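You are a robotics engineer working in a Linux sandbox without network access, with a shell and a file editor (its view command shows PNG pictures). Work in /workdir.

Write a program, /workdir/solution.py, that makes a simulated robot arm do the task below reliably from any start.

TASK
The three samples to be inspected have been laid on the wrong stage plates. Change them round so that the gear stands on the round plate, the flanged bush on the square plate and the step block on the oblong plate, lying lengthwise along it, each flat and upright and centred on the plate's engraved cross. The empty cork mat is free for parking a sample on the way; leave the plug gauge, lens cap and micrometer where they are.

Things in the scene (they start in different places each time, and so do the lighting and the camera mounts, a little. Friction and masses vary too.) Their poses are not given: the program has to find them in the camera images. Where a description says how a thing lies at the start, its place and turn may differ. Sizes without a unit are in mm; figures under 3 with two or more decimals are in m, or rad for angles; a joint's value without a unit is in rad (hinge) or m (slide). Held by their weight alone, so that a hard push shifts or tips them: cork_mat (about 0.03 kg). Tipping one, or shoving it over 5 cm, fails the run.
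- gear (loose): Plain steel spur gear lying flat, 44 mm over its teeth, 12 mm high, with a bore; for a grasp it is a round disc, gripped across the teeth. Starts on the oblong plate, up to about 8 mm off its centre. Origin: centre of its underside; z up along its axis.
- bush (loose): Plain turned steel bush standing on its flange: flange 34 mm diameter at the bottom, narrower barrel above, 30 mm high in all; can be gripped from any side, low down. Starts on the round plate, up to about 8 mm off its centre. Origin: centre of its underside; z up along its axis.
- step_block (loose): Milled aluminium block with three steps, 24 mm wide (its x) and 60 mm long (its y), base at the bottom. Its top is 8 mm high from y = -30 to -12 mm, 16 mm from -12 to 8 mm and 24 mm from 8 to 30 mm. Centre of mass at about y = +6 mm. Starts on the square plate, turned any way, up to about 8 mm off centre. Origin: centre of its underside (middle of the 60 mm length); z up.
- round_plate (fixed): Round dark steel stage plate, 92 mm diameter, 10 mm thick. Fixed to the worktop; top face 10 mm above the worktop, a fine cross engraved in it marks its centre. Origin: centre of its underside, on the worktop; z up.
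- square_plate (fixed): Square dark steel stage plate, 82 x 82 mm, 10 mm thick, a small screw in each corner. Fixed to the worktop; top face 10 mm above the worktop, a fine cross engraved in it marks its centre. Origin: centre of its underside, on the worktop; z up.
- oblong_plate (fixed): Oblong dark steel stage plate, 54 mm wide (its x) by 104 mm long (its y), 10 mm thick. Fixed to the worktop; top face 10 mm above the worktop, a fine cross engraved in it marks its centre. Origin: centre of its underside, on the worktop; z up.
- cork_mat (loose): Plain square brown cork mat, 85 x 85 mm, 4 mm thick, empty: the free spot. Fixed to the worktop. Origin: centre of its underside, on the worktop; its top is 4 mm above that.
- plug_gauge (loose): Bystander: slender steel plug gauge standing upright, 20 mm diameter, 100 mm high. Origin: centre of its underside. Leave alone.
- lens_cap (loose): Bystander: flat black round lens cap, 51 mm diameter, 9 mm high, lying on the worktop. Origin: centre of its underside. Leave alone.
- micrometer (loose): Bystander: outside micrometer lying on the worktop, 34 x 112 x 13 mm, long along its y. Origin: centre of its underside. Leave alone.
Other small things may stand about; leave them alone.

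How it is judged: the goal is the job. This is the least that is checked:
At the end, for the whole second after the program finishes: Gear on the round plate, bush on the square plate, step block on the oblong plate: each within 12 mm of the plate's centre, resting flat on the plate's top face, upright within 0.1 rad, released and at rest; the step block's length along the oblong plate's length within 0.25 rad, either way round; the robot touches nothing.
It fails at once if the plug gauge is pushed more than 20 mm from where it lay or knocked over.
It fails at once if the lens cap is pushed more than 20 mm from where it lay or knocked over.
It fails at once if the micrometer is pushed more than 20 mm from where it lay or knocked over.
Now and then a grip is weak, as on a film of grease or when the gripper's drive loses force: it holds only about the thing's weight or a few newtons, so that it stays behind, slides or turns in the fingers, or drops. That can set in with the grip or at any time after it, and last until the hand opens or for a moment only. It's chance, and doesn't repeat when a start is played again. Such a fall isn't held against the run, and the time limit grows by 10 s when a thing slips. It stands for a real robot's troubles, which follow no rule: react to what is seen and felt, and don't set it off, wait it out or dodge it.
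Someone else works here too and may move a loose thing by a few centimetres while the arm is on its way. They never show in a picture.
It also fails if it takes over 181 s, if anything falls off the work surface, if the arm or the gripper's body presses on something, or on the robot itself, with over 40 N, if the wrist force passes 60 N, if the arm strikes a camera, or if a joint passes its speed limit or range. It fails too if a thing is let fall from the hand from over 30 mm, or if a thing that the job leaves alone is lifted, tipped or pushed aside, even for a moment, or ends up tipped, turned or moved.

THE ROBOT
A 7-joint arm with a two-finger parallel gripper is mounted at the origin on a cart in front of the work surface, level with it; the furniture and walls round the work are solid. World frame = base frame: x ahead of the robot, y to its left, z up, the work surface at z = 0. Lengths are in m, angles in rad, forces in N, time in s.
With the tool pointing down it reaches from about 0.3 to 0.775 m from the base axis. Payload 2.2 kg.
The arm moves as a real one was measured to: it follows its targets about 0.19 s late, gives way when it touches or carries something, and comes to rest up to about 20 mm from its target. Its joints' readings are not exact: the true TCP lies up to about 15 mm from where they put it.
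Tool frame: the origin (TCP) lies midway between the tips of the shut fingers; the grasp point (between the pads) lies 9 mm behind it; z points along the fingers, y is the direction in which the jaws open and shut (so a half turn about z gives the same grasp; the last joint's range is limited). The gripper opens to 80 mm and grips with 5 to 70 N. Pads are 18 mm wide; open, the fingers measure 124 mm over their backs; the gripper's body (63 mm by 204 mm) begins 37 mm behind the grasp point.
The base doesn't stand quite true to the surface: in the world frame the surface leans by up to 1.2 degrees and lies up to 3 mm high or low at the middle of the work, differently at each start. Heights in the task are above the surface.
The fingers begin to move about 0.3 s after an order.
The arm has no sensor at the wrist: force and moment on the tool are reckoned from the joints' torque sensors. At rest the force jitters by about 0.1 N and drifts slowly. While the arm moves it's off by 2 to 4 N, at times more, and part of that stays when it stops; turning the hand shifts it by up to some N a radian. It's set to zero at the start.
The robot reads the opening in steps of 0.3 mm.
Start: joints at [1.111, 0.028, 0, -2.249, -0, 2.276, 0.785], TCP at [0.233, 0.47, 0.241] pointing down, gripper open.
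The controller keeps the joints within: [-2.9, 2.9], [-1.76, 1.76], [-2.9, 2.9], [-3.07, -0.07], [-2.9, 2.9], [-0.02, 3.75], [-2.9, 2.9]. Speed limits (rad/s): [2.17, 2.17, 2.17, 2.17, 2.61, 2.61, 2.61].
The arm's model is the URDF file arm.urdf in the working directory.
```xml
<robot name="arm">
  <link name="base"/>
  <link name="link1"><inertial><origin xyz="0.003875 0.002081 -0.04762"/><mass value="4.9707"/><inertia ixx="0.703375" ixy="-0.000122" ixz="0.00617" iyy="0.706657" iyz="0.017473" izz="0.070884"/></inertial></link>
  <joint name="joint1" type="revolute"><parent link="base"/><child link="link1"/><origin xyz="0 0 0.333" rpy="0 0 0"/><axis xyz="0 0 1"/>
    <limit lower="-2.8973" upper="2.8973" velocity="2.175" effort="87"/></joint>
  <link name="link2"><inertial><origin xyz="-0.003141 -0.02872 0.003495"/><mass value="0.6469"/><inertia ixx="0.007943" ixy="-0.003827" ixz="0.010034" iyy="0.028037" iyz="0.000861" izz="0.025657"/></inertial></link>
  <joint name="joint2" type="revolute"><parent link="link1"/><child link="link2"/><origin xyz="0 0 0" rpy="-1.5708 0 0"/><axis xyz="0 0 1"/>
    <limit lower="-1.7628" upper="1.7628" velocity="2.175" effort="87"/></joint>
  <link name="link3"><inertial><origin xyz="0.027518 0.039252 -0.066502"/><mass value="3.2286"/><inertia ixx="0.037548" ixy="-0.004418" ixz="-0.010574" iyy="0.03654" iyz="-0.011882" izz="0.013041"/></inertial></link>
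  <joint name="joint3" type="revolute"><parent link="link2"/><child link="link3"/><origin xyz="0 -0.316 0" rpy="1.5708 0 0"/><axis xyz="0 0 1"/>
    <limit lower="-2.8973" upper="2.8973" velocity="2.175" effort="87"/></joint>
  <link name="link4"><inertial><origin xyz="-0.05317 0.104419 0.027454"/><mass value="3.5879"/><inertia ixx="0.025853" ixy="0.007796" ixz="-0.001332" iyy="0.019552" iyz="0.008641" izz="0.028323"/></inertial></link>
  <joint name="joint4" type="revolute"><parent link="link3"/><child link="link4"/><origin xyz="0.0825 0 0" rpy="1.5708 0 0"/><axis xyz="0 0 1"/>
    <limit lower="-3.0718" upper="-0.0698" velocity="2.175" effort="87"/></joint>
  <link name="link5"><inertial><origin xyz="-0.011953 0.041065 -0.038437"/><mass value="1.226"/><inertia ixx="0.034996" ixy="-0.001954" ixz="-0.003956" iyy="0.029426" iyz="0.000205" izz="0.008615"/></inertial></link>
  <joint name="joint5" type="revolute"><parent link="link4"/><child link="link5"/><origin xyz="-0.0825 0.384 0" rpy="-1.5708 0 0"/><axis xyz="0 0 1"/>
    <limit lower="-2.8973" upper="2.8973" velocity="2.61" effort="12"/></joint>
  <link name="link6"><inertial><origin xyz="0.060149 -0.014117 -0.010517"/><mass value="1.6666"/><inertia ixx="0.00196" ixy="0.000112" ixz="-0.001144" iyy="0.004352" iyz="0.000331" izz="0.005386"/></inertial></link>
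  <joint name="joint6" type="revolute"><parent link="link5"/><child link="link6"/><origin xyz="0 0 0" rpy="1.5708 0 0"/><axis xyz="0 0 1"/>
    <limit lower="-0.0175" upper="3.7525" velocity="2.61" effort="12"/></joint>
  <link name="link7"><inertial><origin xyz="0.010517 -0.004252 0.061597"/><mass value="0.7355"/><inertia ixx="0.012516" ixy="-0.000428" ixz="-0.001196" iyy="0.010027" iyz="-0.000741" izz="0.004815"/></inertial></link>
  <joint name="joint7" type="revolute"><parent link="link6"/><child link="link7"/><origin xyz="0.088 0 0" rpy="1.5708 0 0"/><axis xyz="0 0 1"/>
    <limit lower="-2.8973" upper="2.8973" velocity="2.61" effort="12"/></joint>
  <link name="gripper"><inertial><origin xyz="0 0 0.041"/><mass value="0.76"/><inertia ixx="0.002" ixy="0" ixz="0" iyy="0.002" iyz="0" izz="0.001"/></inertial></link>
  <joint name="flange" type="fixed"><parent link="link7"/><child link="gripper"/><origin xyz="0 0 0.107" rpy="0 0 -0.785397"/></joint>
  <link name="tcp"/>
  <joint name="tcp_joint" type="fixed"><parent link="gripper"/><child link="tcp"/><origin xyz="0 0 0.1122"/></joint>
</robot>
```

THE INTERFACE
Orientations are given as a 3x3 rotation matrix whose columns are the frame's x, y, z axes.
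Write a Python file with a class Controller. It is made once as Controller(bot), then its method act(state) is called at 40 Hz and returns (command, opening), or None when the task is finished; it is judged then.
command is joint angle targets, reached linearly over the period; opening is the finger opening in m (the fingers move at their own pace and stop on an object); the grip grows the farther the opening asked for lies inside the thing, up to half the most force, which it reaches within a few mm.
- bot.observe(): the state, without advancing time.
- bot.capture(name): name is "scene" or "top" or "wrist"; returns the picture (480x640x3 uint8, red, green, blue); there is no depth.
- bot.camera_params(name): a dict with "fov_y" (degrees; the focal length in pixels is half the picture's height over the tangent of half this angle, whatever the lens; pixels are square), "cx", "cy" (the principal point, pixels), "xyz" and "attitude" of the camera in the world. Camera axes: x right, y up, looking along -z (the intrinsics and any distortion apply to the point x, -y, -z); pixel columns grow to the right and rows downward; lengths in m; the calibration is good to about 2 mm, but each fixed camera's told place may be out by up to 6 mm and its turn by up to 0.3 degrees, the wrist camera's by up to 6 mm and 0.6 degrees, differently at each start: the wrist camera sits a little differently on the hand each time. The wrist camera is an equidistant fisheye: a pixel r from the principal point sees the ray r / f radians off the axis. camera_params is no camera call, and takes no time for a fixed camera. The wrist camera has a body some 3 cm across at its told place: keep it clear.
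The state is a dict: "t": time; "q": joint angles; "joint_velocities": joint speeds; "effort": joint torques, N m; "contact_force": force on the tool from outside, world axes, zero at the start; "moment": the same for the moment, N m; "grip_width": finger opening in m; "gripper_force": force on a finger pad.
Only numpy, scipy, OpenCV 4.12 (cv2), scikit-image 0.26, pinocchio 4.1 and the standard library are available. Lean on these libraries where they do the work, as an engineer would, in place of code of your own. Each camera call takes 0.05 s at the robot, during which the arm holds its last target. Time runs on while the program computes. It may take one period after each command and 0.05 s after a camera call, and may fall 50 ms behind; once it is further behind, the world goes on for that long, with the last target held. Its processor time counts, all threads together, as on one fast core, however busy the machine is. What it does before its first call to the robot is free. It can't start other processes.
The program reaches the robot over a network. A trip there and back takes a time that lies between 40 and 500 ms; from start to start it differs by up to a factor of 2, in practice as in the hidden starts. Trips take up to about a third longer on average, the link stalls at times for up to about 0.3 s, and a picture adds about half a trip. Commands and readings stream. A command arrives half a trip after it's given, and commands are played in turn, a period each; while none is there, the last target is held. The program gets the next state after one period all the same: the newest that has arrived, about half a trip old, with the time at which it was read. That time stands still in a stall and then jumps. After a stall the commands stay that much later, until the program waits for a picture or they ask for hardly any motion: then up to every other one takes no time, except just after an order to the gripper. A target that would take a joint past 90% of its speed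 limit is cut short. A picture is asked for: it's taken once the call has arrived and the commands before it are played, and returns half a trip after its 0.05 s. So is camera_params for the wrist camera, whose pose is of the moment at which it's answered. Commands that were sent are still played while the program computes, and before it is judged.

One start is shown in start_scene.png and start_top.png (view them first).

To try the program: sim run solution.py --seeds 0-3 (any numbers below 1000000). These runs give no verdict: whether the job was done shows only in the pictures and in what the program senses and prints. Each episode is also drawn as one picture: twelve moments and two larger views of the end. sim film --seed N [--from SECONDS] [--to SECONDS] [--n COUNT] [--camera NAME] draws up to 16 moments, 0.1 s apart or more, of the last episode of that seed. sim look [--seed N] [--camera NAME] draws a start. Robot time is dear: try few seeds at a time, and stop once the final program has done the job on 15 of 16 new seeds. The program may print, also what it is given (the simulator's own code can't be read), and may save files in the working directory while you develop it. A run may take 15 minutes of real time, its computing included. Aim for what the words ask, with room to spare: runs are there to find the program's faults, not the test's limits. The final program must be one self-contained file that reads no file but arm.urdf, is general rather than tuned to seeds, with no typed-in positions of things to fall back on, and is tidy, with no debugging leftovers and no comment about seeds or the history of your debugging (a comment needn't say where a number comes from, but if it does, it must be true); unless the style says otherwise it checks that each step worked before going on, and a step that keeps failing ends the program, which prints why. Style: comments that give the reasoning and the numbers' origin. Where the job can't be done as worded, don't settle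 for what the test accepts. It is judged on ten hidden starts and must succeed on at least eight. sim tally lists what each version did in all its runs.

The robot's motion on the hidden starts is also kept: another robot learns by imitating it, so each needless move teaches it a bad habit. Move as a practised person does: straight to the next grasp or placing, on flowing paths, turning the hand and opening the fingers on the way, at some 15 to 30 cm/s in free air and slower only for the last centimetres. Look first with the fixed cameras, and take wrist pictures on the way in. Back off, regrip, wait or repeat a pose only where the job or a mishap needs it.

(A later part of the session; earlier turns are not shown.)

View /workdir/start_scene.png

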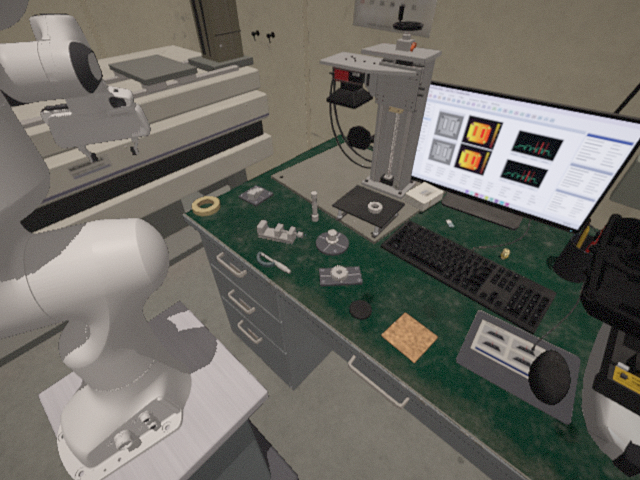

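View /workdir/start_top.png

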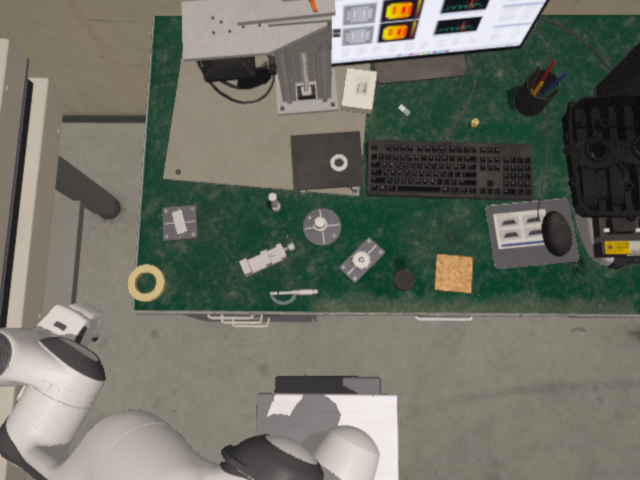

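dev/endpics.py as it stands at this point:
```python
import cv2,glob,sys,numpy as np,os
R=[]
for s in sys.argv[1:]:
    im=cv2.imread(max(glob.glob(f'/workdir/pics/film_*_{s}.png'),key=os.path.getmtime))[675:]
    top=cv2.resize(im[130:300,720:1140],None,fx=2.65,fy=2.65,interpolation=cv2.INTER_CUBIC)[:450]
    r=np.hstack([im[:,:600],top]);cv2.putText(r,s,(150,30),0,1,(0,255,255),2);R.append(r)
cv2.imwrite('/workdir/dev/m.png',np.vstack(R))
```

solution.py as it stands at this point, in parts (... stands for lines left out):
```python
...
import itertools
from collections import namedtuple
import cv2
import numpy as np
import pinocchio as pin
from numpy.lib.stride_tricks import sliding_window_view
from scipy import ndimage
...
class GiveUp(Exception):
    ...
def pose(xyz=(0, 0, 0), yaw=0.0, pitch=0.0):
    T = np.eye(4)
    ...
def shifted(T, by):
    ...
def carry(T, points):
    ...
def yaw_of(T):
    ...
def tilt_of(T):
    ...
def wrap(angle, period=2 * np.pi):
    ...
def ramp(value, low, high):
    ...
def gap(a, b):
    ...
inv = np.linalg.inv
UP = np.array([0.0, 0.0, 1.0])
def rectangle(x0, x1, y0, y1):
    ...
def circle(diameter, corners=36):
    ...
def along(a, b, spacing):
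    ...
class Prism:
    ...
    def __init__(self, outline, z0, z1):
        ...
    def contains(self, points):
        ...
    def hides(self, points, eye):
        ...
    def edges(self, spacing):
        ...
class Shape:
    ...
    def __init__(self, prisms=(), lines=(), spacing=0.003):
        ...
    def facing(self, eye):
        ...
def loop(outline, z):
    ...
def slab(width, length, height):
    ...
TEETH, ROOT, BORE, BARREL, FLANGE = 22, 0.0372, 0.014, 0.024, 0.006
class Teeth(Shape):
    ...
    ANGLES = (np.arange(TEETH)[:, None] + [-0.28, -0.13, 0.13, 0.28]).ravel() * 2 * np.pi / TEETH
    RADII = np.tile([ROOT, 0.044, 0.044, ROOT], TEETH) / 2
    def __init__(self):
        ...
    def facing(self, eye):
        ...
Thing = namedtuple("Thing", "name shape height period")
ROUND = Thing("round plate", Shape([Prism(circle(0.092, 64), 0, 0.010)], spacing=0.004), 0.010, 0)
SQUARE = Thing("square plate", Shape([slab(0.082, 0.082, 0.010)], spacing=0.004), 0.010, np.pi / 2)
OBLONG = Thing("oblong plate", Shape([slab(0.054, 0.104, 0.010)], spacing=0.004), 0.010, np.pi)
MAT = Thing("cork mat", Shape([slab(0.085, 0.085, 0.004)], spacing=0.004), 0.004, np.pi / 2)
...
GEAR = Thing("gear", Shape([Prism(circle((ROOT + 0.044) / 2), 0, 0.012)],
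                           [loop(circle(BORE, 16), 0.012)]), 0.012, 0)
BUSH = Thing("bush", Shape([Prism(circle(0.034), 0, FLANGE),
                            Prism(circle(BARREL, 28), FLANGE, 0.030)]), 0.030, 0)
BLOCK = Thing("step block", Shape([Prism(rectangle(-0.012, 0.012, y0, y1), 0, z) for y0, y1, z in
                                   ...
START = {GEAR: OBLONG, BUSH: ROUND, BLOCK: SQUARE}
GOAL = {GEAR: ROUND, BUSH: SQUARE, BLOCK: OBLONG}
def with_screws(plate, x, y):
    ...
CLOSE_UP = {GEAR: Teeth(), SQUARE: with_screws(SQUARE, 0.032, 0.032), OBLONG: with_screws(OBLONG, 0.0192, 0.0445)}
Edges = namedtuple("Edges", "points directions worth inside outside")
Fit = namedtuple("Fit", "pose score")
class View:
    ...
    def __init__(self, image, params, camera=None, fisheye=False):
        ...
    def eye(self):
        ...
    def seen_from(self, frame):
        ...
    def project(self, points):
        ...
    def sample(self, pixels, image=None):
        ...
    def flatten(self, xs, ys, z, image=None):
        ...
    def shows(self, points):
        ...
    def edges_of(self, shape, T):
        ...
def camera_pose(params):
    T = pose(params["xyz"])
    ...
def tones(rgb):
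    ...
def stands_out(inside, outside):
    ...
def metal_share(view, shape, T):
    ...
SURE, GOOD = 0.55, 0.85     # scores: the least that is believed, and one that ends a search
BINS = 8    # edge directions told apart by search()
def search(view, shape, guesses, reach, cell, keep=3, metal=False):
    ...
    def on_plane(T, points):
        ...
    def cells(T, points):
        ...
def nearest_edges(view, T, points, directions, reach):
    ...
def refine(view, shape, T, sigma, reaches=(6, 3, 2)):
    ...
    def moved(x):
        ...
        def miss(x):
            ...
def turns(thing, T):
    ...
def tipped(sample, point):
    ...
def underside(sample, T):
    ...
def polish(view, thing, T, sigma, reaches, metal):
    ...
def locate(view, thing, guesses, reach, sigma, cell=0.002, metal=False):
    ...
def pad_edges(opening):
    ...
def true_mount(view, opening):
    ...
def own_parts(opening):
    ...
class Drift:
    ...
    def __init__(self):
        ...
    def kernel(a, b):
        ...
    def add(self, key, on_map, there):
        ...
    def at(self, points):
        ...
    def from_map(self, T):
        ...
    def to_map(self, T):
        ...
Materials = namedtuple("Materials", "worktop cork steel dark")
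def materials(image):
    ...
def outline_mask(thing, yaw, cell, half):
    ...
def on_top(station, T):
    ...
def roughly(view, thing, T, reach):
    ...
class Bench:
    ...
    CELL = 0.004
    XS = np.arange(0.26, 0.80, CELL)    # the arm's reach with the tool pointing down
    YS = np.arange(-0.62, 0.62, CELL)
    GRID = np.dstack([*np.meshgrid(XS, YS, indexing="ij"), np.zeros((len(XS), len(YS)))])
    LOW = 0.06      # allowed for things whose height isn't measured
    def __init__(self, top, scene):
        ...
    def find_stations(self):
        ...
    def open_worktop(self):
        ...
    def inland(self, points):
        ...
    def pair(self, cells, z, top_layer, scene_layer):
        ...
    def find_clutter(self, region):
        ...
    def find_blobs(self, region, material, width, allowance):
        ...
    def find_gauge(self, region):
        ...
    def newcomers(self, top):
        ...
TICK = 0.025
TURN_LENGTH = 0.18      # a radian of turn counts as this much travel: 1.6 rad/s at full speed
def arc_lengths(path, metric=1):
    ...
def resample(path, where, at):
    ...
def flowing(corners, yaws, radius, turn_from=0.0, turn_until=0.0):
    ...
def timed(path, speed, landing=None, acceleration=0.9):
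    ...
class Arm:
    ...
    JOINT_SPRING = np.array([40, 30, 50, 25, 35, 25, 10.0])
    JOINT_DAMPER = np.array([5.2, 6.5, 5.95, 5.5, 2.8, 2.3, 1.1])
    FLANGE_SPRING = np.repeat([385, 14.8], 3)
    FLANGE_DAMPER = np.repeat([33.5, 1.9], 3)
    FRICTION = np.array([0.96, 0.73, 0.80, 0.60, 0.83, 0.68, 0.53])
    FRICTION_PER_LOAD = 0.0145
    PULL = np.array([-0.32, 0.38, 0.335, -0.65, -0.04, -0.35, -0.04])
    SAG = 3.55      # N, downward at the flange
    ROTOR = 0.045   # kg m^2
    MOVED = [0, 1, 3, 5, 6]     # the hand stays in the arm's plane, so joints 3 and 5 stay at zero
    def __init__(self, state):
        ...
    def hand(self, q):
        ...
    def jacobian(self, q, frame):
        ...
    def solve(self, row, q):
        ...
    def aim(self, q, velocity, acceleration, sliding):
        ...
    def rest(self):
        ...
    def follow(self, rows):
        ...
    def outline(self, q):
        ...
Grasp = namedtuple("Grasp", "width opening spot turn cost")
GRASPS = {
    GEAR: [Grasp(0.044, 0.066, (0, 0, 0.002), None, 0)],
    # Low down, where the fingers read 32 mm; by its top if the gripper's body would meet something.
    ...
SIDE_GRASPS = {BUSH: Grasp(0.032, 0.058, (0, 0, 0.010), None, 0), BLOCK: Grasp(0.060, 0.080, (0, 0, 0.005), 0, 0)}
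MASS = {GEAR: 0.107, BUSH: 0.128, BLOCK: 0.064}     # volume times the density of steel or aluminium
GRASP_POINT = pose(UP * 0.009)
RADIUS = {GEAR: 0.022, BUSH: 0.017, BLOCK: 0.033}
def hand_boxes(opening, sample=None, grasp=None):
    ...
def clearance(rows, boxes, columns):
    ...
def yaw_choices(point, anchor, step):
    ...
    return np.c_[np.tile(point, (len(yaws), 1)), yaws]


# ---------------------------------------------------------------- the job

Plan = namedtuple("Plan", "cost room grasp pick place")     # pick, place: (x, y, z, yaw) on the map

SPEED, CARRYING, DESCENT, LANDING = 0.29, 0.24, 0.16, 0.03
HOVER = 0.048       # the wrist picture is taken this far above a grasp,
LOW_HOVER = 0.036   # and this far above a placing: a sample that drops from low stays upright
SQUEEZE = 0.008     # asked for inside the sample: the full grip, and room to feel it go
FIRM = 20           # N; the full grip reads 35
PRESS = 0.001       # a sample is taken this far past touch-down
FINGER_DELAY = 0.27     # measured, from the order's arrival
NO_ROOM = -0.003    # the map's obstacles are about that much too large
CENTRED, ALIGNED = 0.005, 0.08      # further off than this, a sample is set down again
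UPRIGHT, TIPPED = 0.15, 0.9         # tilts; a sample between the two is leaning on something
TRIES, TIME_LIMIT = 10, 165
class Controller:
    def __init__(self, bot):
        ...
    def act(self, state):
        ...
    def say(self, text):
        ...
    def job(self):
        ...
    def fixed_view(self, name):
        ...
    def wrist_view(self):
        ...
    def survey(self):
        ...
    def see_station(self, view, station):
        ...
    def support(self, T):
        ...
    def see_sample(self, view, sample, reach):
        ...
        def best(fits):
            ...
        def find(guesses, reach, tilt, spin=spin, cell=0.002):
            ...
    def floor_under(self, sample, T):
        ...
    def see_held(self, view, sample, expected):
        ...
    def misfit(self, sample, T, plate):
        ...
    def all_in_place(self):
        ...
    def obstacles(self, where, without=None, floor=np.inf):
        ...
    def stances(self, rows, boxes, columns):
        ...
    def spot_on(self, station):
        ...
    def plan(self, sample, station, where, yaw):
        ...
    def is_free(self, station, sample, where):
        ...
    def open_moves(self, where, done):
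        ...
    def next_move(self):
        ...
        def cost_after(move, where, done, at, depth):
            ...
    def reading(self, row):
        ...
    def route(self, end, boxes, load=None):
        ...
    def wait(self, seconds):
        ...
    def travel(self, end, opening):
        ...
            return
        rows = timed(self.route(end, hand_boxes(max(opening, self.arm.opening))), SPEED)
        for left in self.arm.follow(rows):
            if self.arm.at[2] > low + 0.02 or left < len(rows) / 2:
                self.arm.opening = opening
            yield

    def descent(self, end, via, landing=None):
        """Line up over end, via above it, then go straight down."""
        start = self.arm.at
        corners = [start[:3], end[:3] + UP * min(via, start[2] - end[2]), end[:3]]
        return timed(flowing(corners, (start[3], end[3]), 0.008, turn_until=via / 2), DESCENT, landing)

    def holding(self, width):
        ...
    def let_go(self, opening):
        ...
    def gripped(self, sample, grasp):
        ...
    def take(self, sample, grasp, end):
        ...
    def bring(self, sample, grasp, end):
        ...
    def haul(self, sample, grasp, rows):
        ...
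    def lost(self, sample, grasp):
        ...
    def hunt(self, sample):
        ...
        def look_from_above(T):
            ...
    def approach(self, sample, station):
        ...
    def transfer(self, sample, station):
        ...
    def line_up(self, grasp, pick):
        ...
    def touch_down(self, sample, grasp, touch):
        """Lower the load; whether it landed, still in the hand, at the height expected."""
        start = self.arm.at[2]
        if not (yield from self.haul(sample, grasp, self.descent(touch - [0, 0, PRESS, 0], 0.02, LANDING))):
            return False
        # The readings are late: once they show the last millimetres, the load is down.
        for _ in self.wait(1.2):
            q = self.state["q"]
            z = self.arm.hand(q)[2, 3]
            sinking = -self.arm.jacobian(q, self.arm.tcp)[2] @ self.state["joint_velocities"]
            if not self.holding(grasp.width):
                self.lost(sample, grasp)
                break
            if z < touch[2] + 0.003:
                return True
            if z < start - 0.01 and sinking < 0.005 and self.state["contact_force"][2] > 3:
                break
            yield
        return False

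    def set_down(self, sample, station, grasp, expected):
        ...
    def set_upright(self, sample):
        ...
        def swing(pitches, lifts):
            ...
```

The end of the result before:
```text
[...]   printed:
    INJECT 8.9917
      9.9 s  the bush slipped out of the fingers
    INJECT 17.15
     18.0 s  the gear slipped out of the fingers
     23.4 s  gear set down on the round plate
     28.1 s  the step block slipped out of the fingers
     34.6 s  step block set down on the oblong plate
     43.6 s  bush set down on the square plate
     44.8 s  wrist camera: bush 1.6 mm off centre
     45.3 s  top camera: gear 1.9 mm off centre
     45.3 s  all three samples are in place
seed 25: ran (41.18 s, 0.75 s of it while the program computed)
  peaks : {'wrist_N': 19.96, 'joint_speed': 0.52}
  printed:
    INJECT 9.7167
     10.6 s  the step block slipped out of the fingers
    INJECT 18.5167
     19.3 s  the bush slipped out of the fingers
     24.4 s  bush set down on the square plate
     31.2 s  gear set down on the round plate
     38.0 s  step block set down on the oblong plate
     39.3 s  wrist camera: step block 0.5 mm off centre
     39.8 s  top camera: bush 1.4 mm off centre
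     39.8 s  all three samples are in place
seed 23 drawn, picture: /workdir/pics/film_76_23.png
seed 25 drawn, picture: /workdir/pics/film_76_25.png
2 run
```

```bash
cd /workdir/dev; python show.py 23 | cut -c1-200
```

View /workdir/dev/m.png

```text
3 wrist 5.0 err [-0.3 -0.1 -0.4] -0.001 0.002  | round plate 0.95 [483.2   7.9   8.6] tilt 0.02 | round plate 0.95 [483.2   7.9   8.6] tilt 0.02 | bush 0.96 [489.3  12.9  19.2] tilt 0.03
4 wrist 9.0 err [-0.4 -0.1  0.6] 0.0 0.0  | bush 0.95 [ 0.9 -0.1 -1.3] tilt 0.04 | cork mat 0.95 [409.2 241.7   6. ] tilt 0.03 | cork mat 0.95 [409.2 241.7   6. ] tilt 0.03
5 wrist 11.5 err [-0.7 -0.3 -1.5] -0.0 0.001  | cork mat 0.96 [409.9 241.7   6.5] tilt 0.02 | cork mat 0.96 [409.9 241.7   6.5] tilt 0.02 | bush 0.97 [385.6 240.7  10.2] tilt 0.03
6 wrist 14.1 err [-0.  -0.1 -0.2] -0.0 0.001  | oblong plate 0.90 [ 480.2 -151.    10.4] tilt 0.03 | oblong plate 0.90 [ 480.2 -151.    10.4] tilt 0.03 | gear 0.90 [ 480.1 -155.8   22. ] tilt 0.02
7 wrist 17.1 err [-0.2  0.2  0. ] 0.001 0.0  | gear 0.81 [ 0.9 -0.1 -1.2] tilt 0.03 | round plate 0.88 [481.7   8.3   8.5] tilt 0.01
8 wrist 19.7 err [ 0.1 -0.   0.1] -0.002 0.0  | round plate 0.94 [482.3   7.7   8.2] tilt 0.02 | gear 0.92 [491.6   2.5  20.7] tilt 0.02
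9 wrist 22.2 err [-0.2 -0.   0.2] 0.0 0.0  | gear 0.92 [ 0.8 -0.1 -1.2] tilt 0.03 | round plate 0.84 [482.    8.2   8.4] tilt 0.01
10 wrist 26.0 err [ 0.2 -0.1 -0.1] 0.0 0.001  | square plate 0.92 [ 459.1 -274.3   11.7] tilt 0.03 | square plate 0.92 [ 459.1 -274.3   11.7] tilt 0.03 | step block 0.93 [ 459.7 -278.4   23.1] tilt 0.
11 wrist 29.9 err [-0.2 -0.1  0.1] -0.002 0.0  | square plate 0.94 [ 459.2 -274.6   11.6] tilt 0.03 | step block 0.91 [ 460.7 -276.9   23.1] tilt 0.02
12 wrist 33.5 err [-1.   0.3 -0.7] 0.001 0.004  | step block 0.87 [-8.5 -0.2 -7.8] tilt 0.03 | oblong plate 0.90 [ 480.9 -148.7   10.6] tilt 0.01
13 wrist 37.3 err [-0.8 -0.5 -0.7] 0.0 0.004  | cork mat 0.91 [408.7 243.7   6.3] tilt 0.02 | cork mat 0.91 [408.7 243.7   6.3] tilt 0.02 | bush 0.99 [384.5 242.9  10.4] tilt 0.01
14 wrist 42.4 err [ 0.2 -0.3  0.5] -0.001 0.0  | bush 0.93 [-1.  -0.3 -1.4] tilt 0.02 | square plate 0.95 [ 459.5 -273.4   11.9] tilt 0.03
15 wrist 44.8 err [-0.6 -0.2 -0. ] 0.0 0.001  | square plate 0.99 [ 459.6 -273.6   11.6] tilt 0.03 | bush 0.93 [ 460.9 -275.    23.1] tilt 0.01
16 top 45.3 err [-0.6 -0.2 -0. ] 0.0 0.001
```

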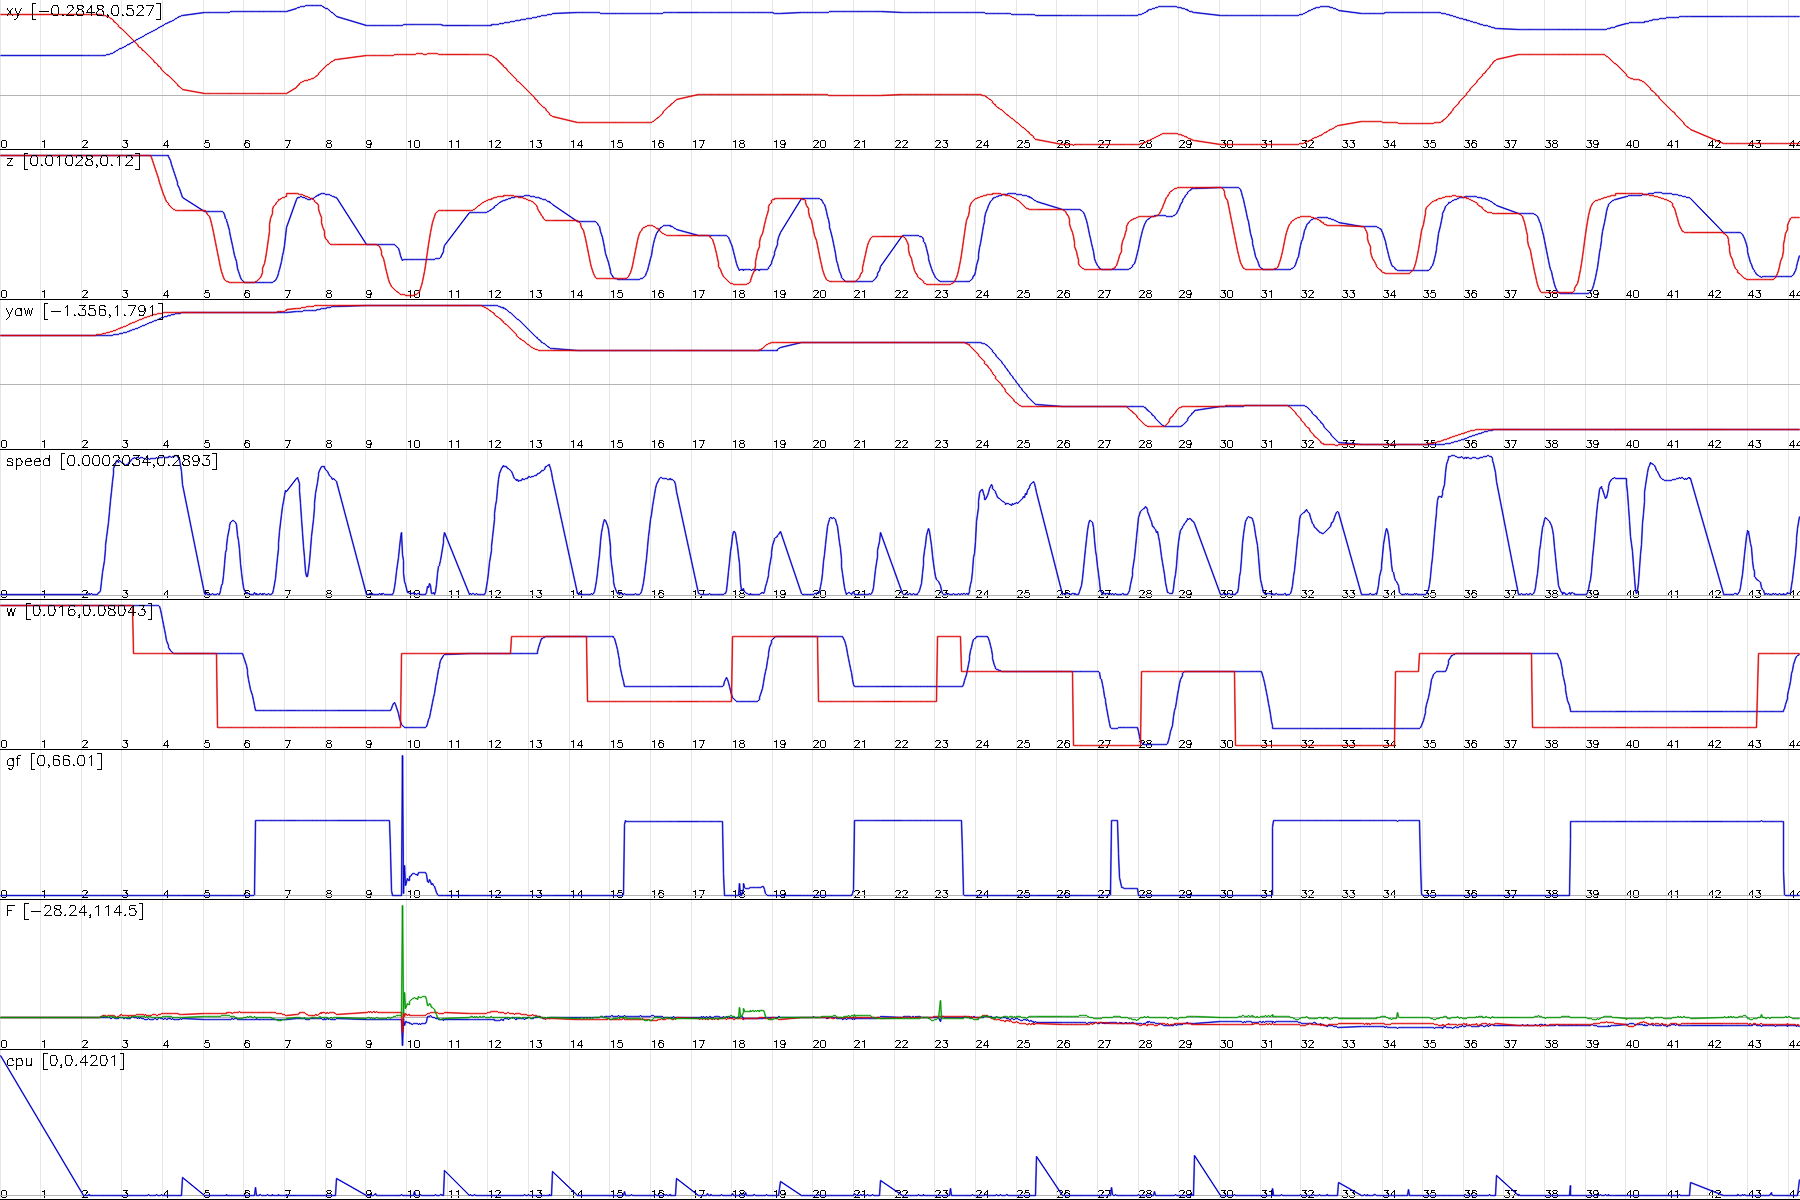

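```bash
cd /workdir; python - <<'E'
exec(open('dev/ed.py').read())
rep('''SPEED, CARRYING, DESCENT, LANDING = 0.29, 0.24, 0.16, 0.03
''','''SPEED, CARRYING, DESCENT = 0.29, 0.24, 0.16
LOWERING, LANDING = 0.11, 0.03      # gentler with a load: if it drops, the fingers land on it
''')
rep("def descent(self, end, via, landing=None):","def descent(self, end, via, speed=DESCENT, landing=None):")
rep("turn_until=via / 2), DESCENT, landing)","turn_until=via / 2), speed, landing)")
rep('''        if not (yield from self.haul(sample, grasp, self.descent(touch - [0, 0, PRESS, 0], 0.02, LANDING))):
''','''        rows = self.descent(touch - [0, 0, PRESS, 0], 0.02, LOWERING, LANDING)
        if not (yield from self.haul(sample, grasp, rows)):
''')
save()
E
awk 'length>120' solution.py; sim run solution.py --seeds 104-107 2>&1 | sed 's/(forces smoothed.*limit)//' | grep -v drawn; python dev/endpics.py 104 105 106 107
```

View /workdir/dev/m.png

```text
seed 104: ran (38.8 s, 0.63 s of it while the program computed)
  peaks : {'wrist_N': 6.59, 'joint_speed': 0.36}
  printed:
      9.2 s  gear set down on the cork mat
     19.6 s  step block set down on the oblong plate
     27.3 s  bush set down on the square plate
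     35.4 s  gear set down on the round plate
     36.5 s  wrist camera: gear 0.9 mm off centre
     36.9 s  top camera: step block 2.2 mm off centre
     37.4 s  scene camera: bush 2.0 mm off centre
     37.4 s  all three samples are in place
seed 105: ran (33.36 s, 0.55 s of it while the program computed)
  peaks : {'wrist_N': 7.24, 'joint_speed': 0.65}
  printed:
      9.3 s  bush set down on the cork mat
     16.5 s  gear set down on the round plate
     24.6 s  step block set down on the oblong plate
     30.5 s  bush set down on the square plate
     31.6 s  wrist camera: bush 1.5 mm off centre
     31.9 s  top camera: gear 0.3 mm off centre
     31.9 s  top camera: step block 2.1 mm off centre
     31.9 s  all three samples are in place
seed 106: ran (38.38 s, 0.72 s of it while the program computed)
  peaks : {'wrist_N': 5.62, 'joint_speed': 0.61}
  printed:
      9.9 s  gear set down on the cork mat
     13.7 s  the step block slipped out of the fingers
     21.2 s  step block set down on the oblong plate
     29.1 s  bush set down on the square plate
     34.9 s  gear set down on the round plate
     36.6 s  wrist camera: gear 1.3 mm off centre
     37.0 s  top camera: step block 2.0 mm off centre
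     37.0 s  top camera: bush 0.7 mm off centre
     37.0 s  all three samples are in place
seed 107: ran (35.7 s, 0.57 s of it while the program computed)
  peaks : {'wrist_N': 5.62, 'joint_speed': 0.39}
  printed:
      9.7 s  bush set down on the cork mat
     17.4 s  gear set down on the round plate
     25.5 s  step block set down on the oblong plate
     32.7 s  bush set down on the square plate
     33.9 s  wrist camera: bush 1.7 mm off centre
     34.3 s  top camera: gear 1.1 mm off centre
     34.3 s  all three samples are in place
4 run
```

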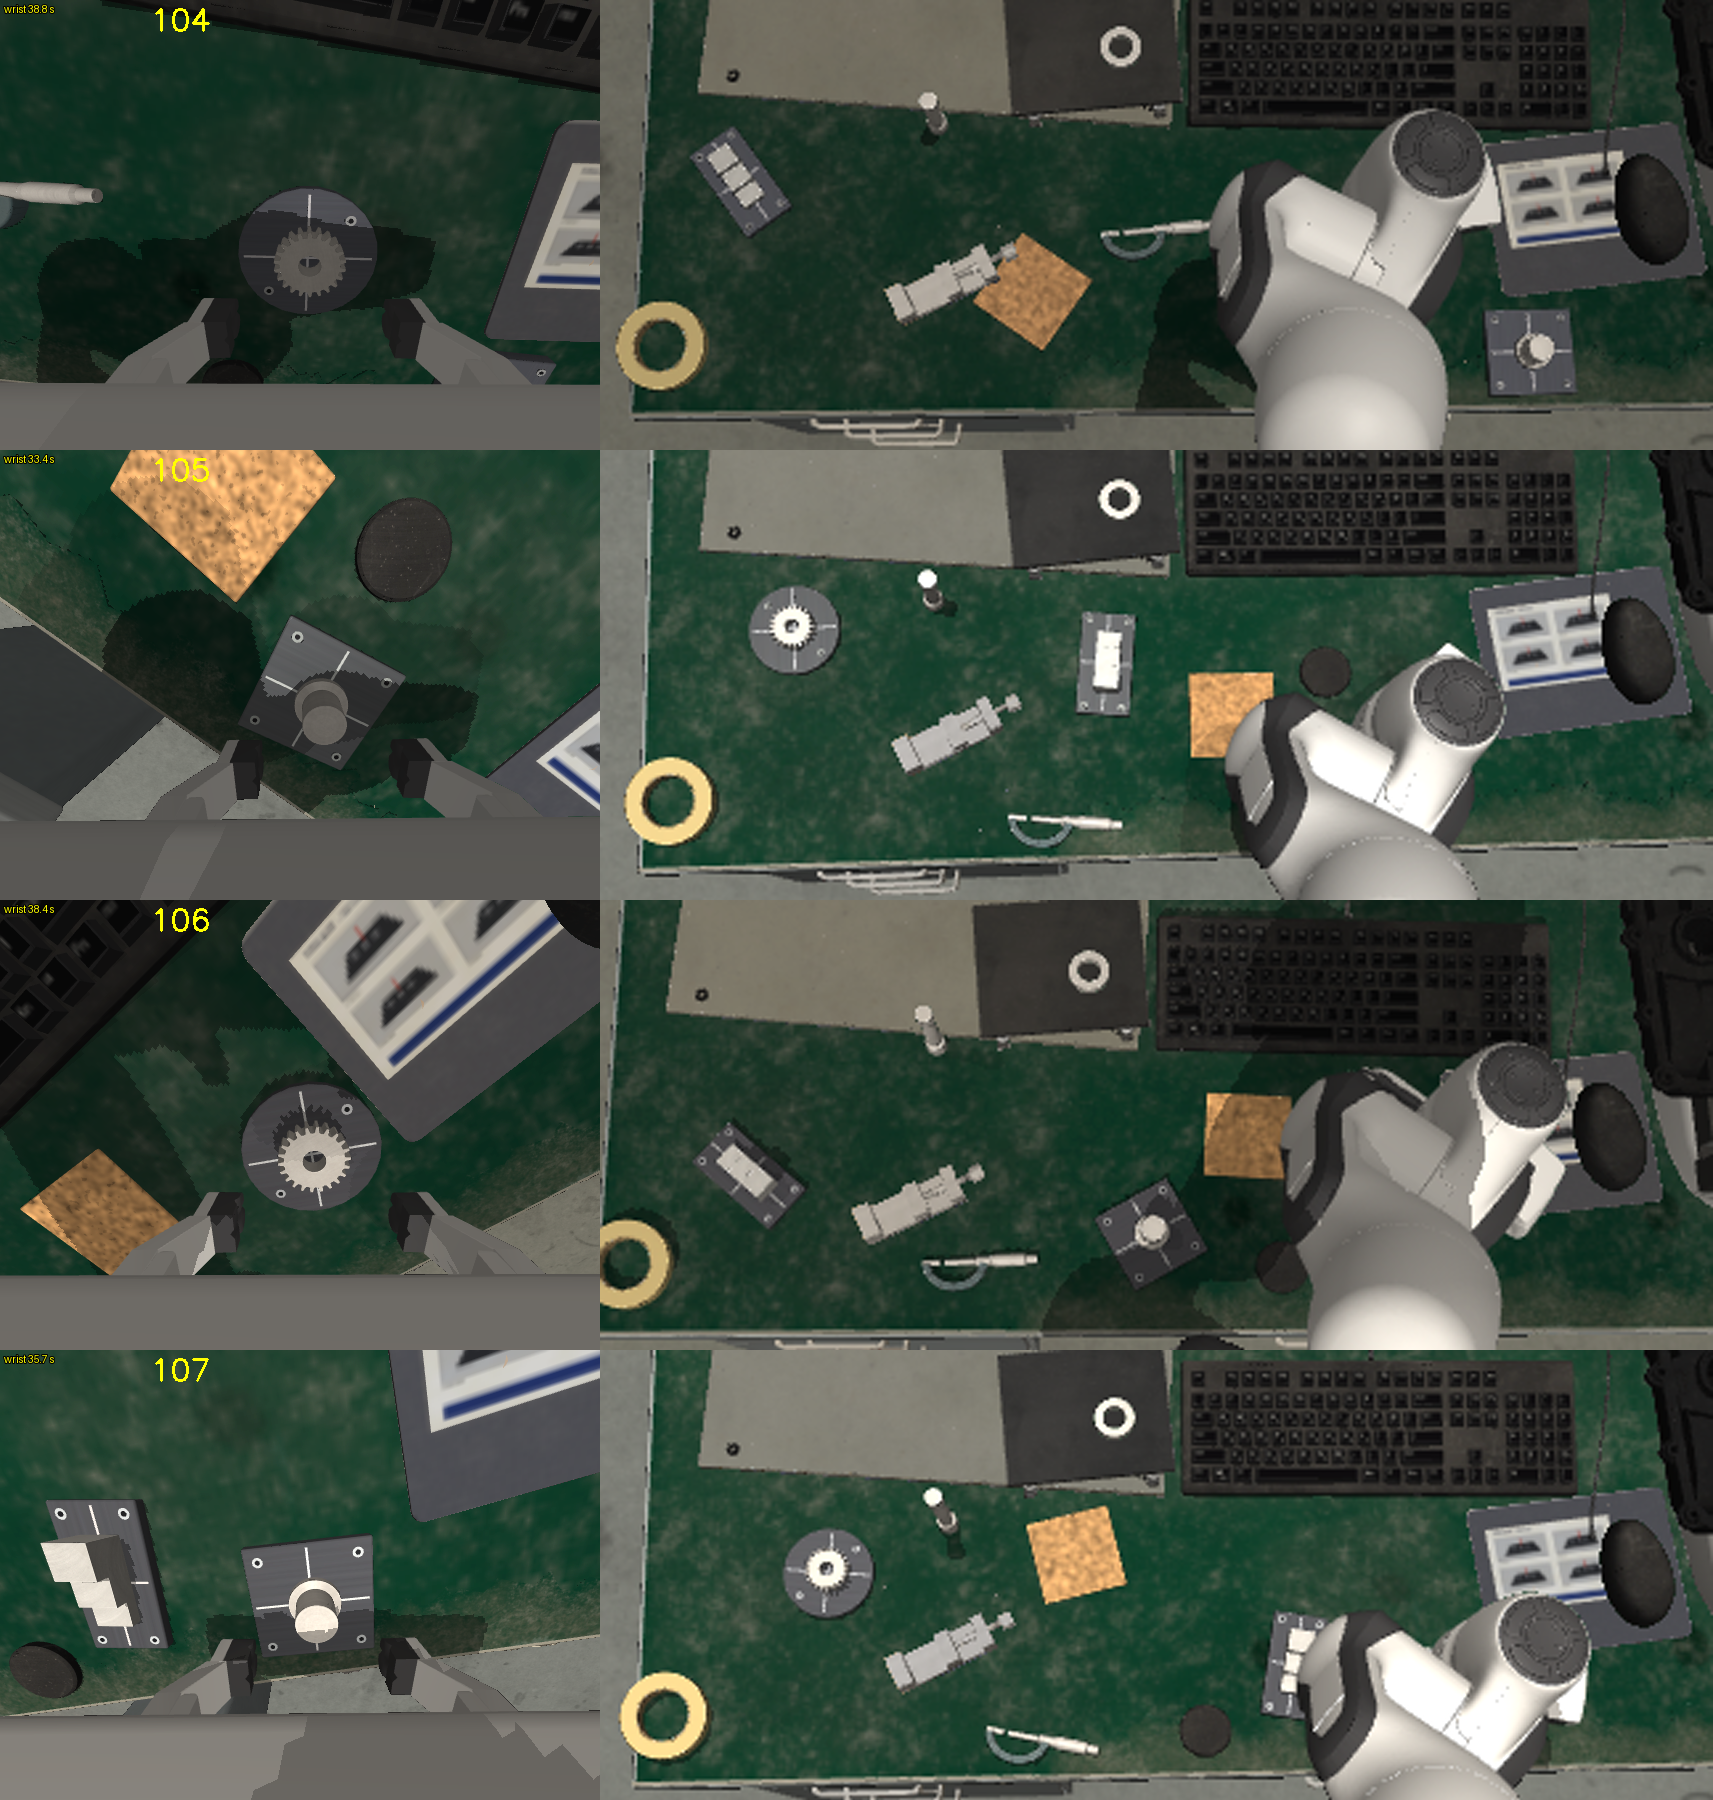

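```bash
cd /workdir; sim run solution.py --seeds 108-111 2>&1 | sed 's/(forces smoothed.*limit)//' | grep -v drawn; python dev/endpics.py 108 109 110 111
```

View /workdir/dev/m.png

```text
seed 108: ran (35.05 s, 0.64 s of it while the program computed)
  peaks : {'wrist_N': 8.02, 'joint_speed': 0.42}
  printed:
     10.4 s  bush set down on the cork mat
     18.2 s  gear set down on the round plate
     25.2 s  step block set down on the oblong plate
     32.0 s  bush set down on the square plate
     33.1 s  wrist camera: bush 1.1 mm off centre
     33.6 s  top camera: gear 0.6 mm off centre
     33.6 s  all three samples are in place
seed 109: ran (40.58 s, 0.67 s of it while the program computed)
  peaks : {'wrist_N': 5.62, 'joint_speed': 0.6}
  printed:
      9.8 s  gear set down on the cork mat
     18.9 s  step block set down on the oblong plate
     26.1 s  bush set down on the square plate
     33.4 s  gear set down on the round plate
     34.5 s  wrist camera: gear 1.3 mm off centre
     35.0 s  top camera: step block 4.5 mm off centre
     35.5 s  scene camera: bush 3.2 mm off centre
     38.6 s  wrist camera: step block 1.0 mm off centre
     39.1 s  top camera: bush 1.4 mm off centre
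     39.1 s  top camera: gear 2.2 mm off centre
     39.1 s  all three samples are in place
seed 110: ran (41.09 s, 0.72 s of it while the program computed)
  peaks : {'wrist_N': 18.99, 'joint_speed': 0.61}
  printed:
      9.9 s  bush set down on the cork mat
     14.3 s  the gear slipped out of the fingers
     20.2 s  gear set down on the round plate
     29.6 s  step block set down on the oblong plate
     37.4 s  bush set down on the square plate
     39.2 s  wrist camera: bush 0.8 mm off centre
     39.6 s  top camera: gear 2.0 mm off centre
     39.6 s  top camera: step block 2.0 mm off centre
     39.6 s  all three samples are in place
seed 111: ran (40.91 s, 0.57 s of it while the program computed)
  peaks : {'wrist_N': 7.71, 'joint_speed': 0.62}
  printed:
      9.6 s  gear set down on the cork mat
     18.7 s  step block set down on the oblong plate
     26.0 s  bush set down on the square plate
     30.6 s  the gear slipped out of the fingers
     37.2 s  gear set down on the round plate
     38.5 s  wrist camera: gear 1.3 mm off centre
     39.0 s  top camera: step block 1.0 mm off centre
     39.5 s  scene camera: bush 0.9 mm off centre
     39.5 s  all three samples are in place
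4 run
```

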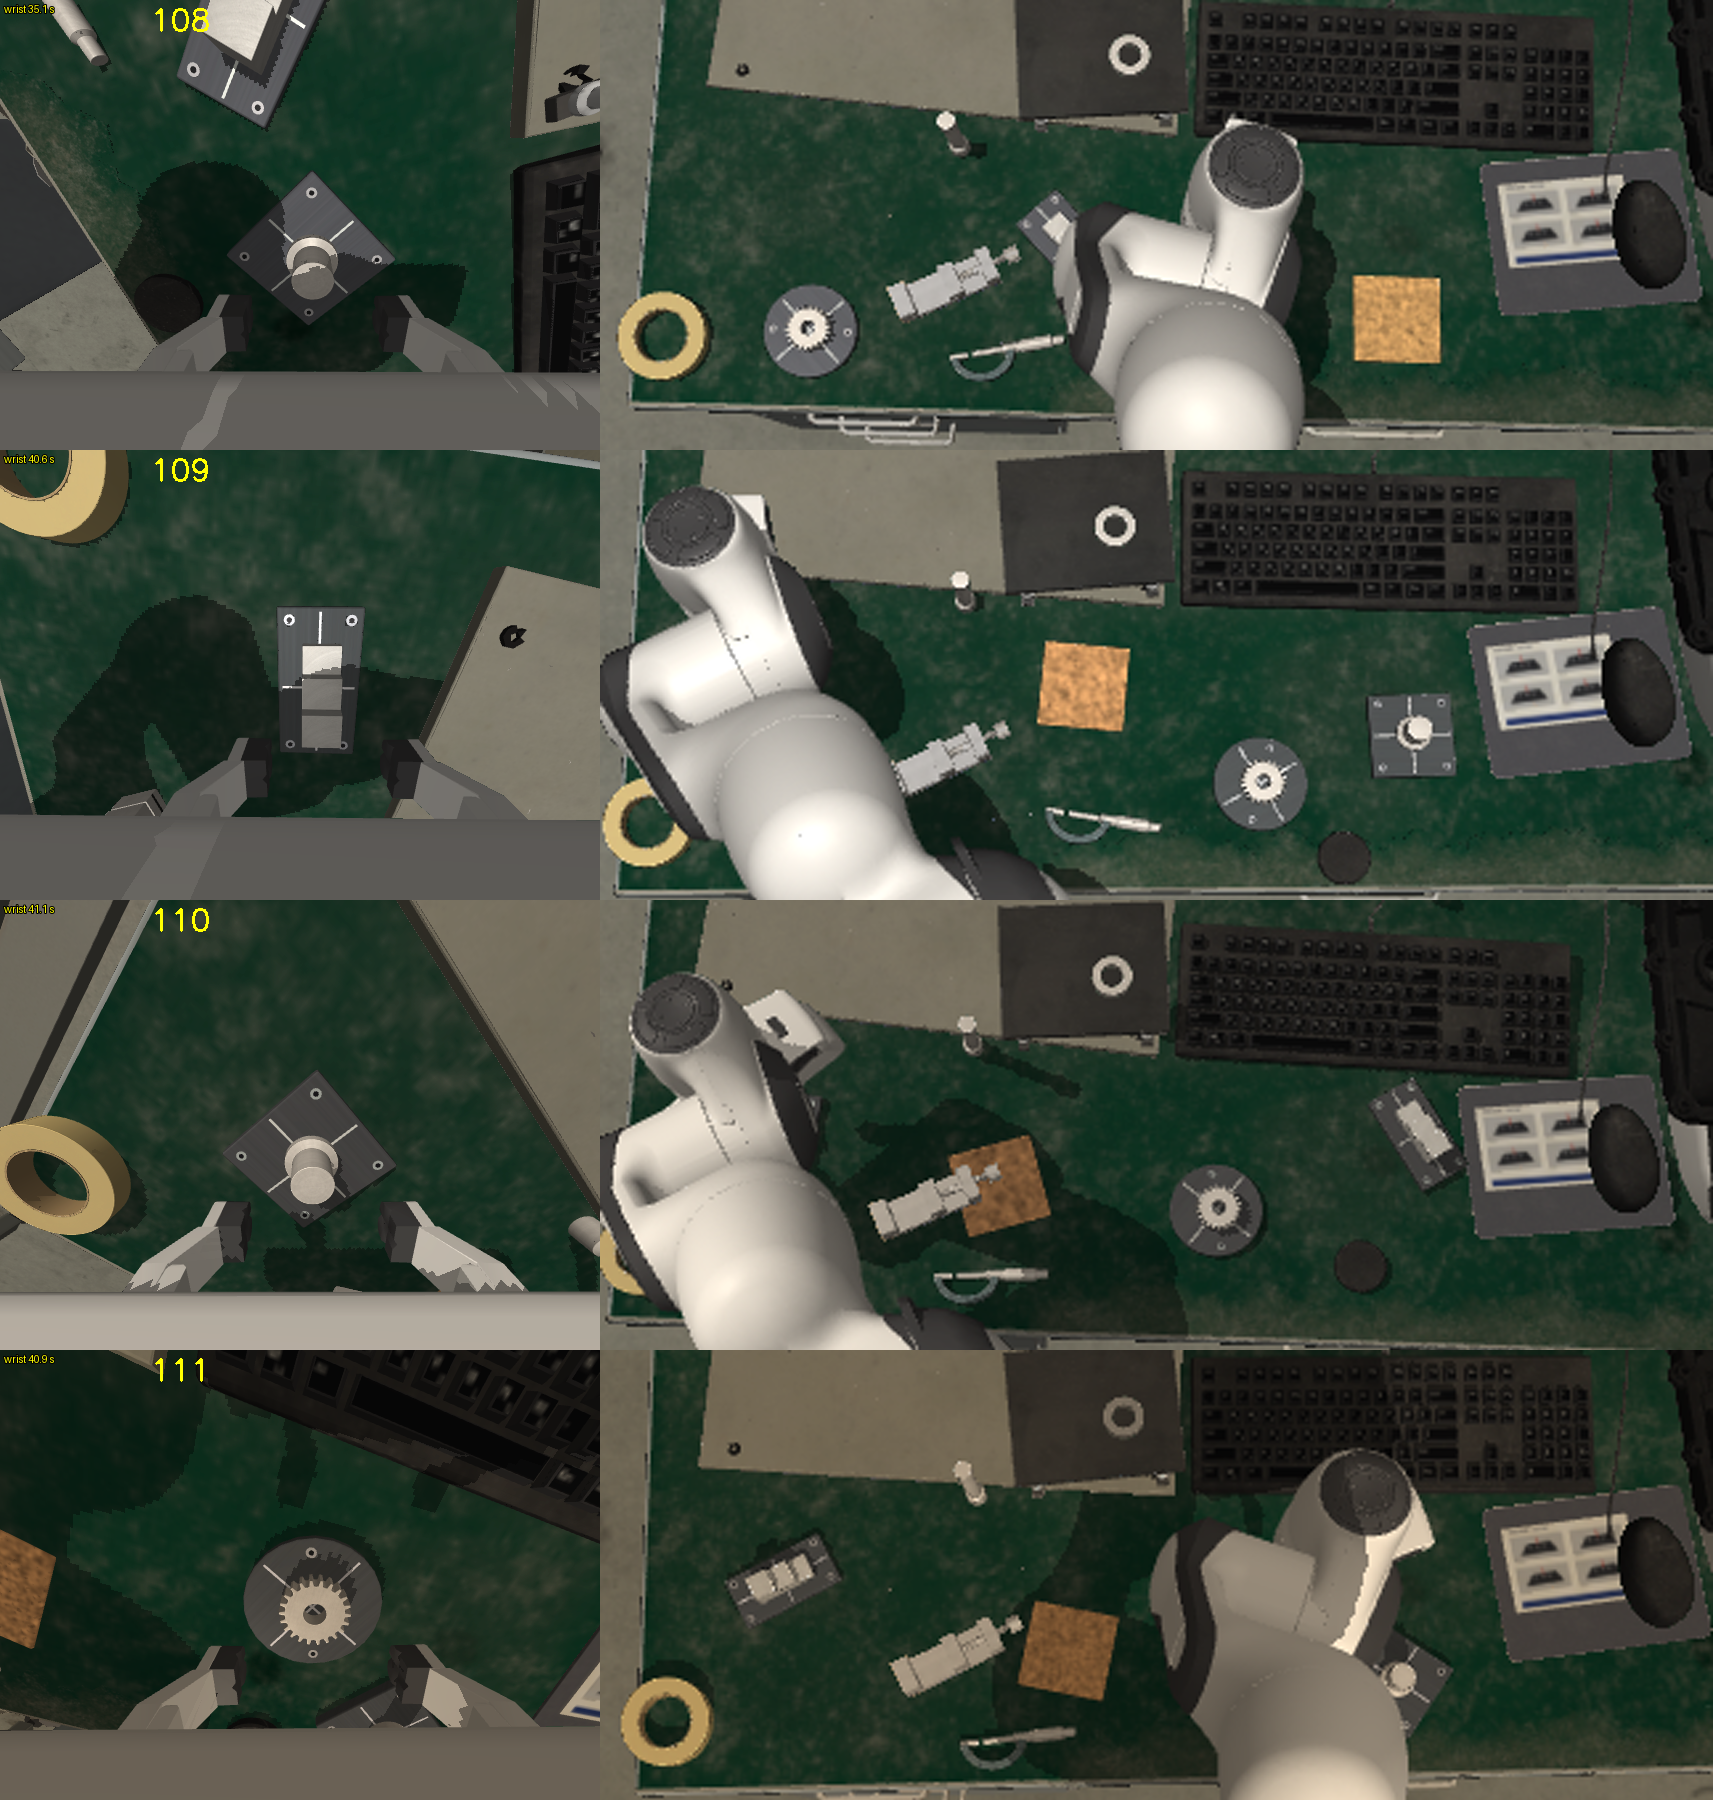

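```bash
cd /workdir; sim film --seed 110 --from 7.5 --to 11 --n 12 --camera wrist; sim tally | tail -n 1; cat dev/probe0.py
```

View /workdir/pics/part_5_110.png

```text
picture: /workdir/pics/part_5_110.png
version 19, solution.py as it stands: 8 runs, on seeds 104-111; peak wrist force 19 N, highest fall 1 mm, largest shift of a thing to be left alone 4 mm
import pickle, time
class Controller:
    def __init__(s,bot):
        d={'st':bot.observe()}
        for n in ['top','scene','wrist']: d[n]=bot.capture(n)
        for n in ['top','scene']: d[n+'_p']=bot.camera_params(n)
        k=time.time_ns();print(k)
        pickle.dump(d,open(f'/workdir/dev/s0_{k}.pkl','wb'))
    def act(s,st):
        return None
```

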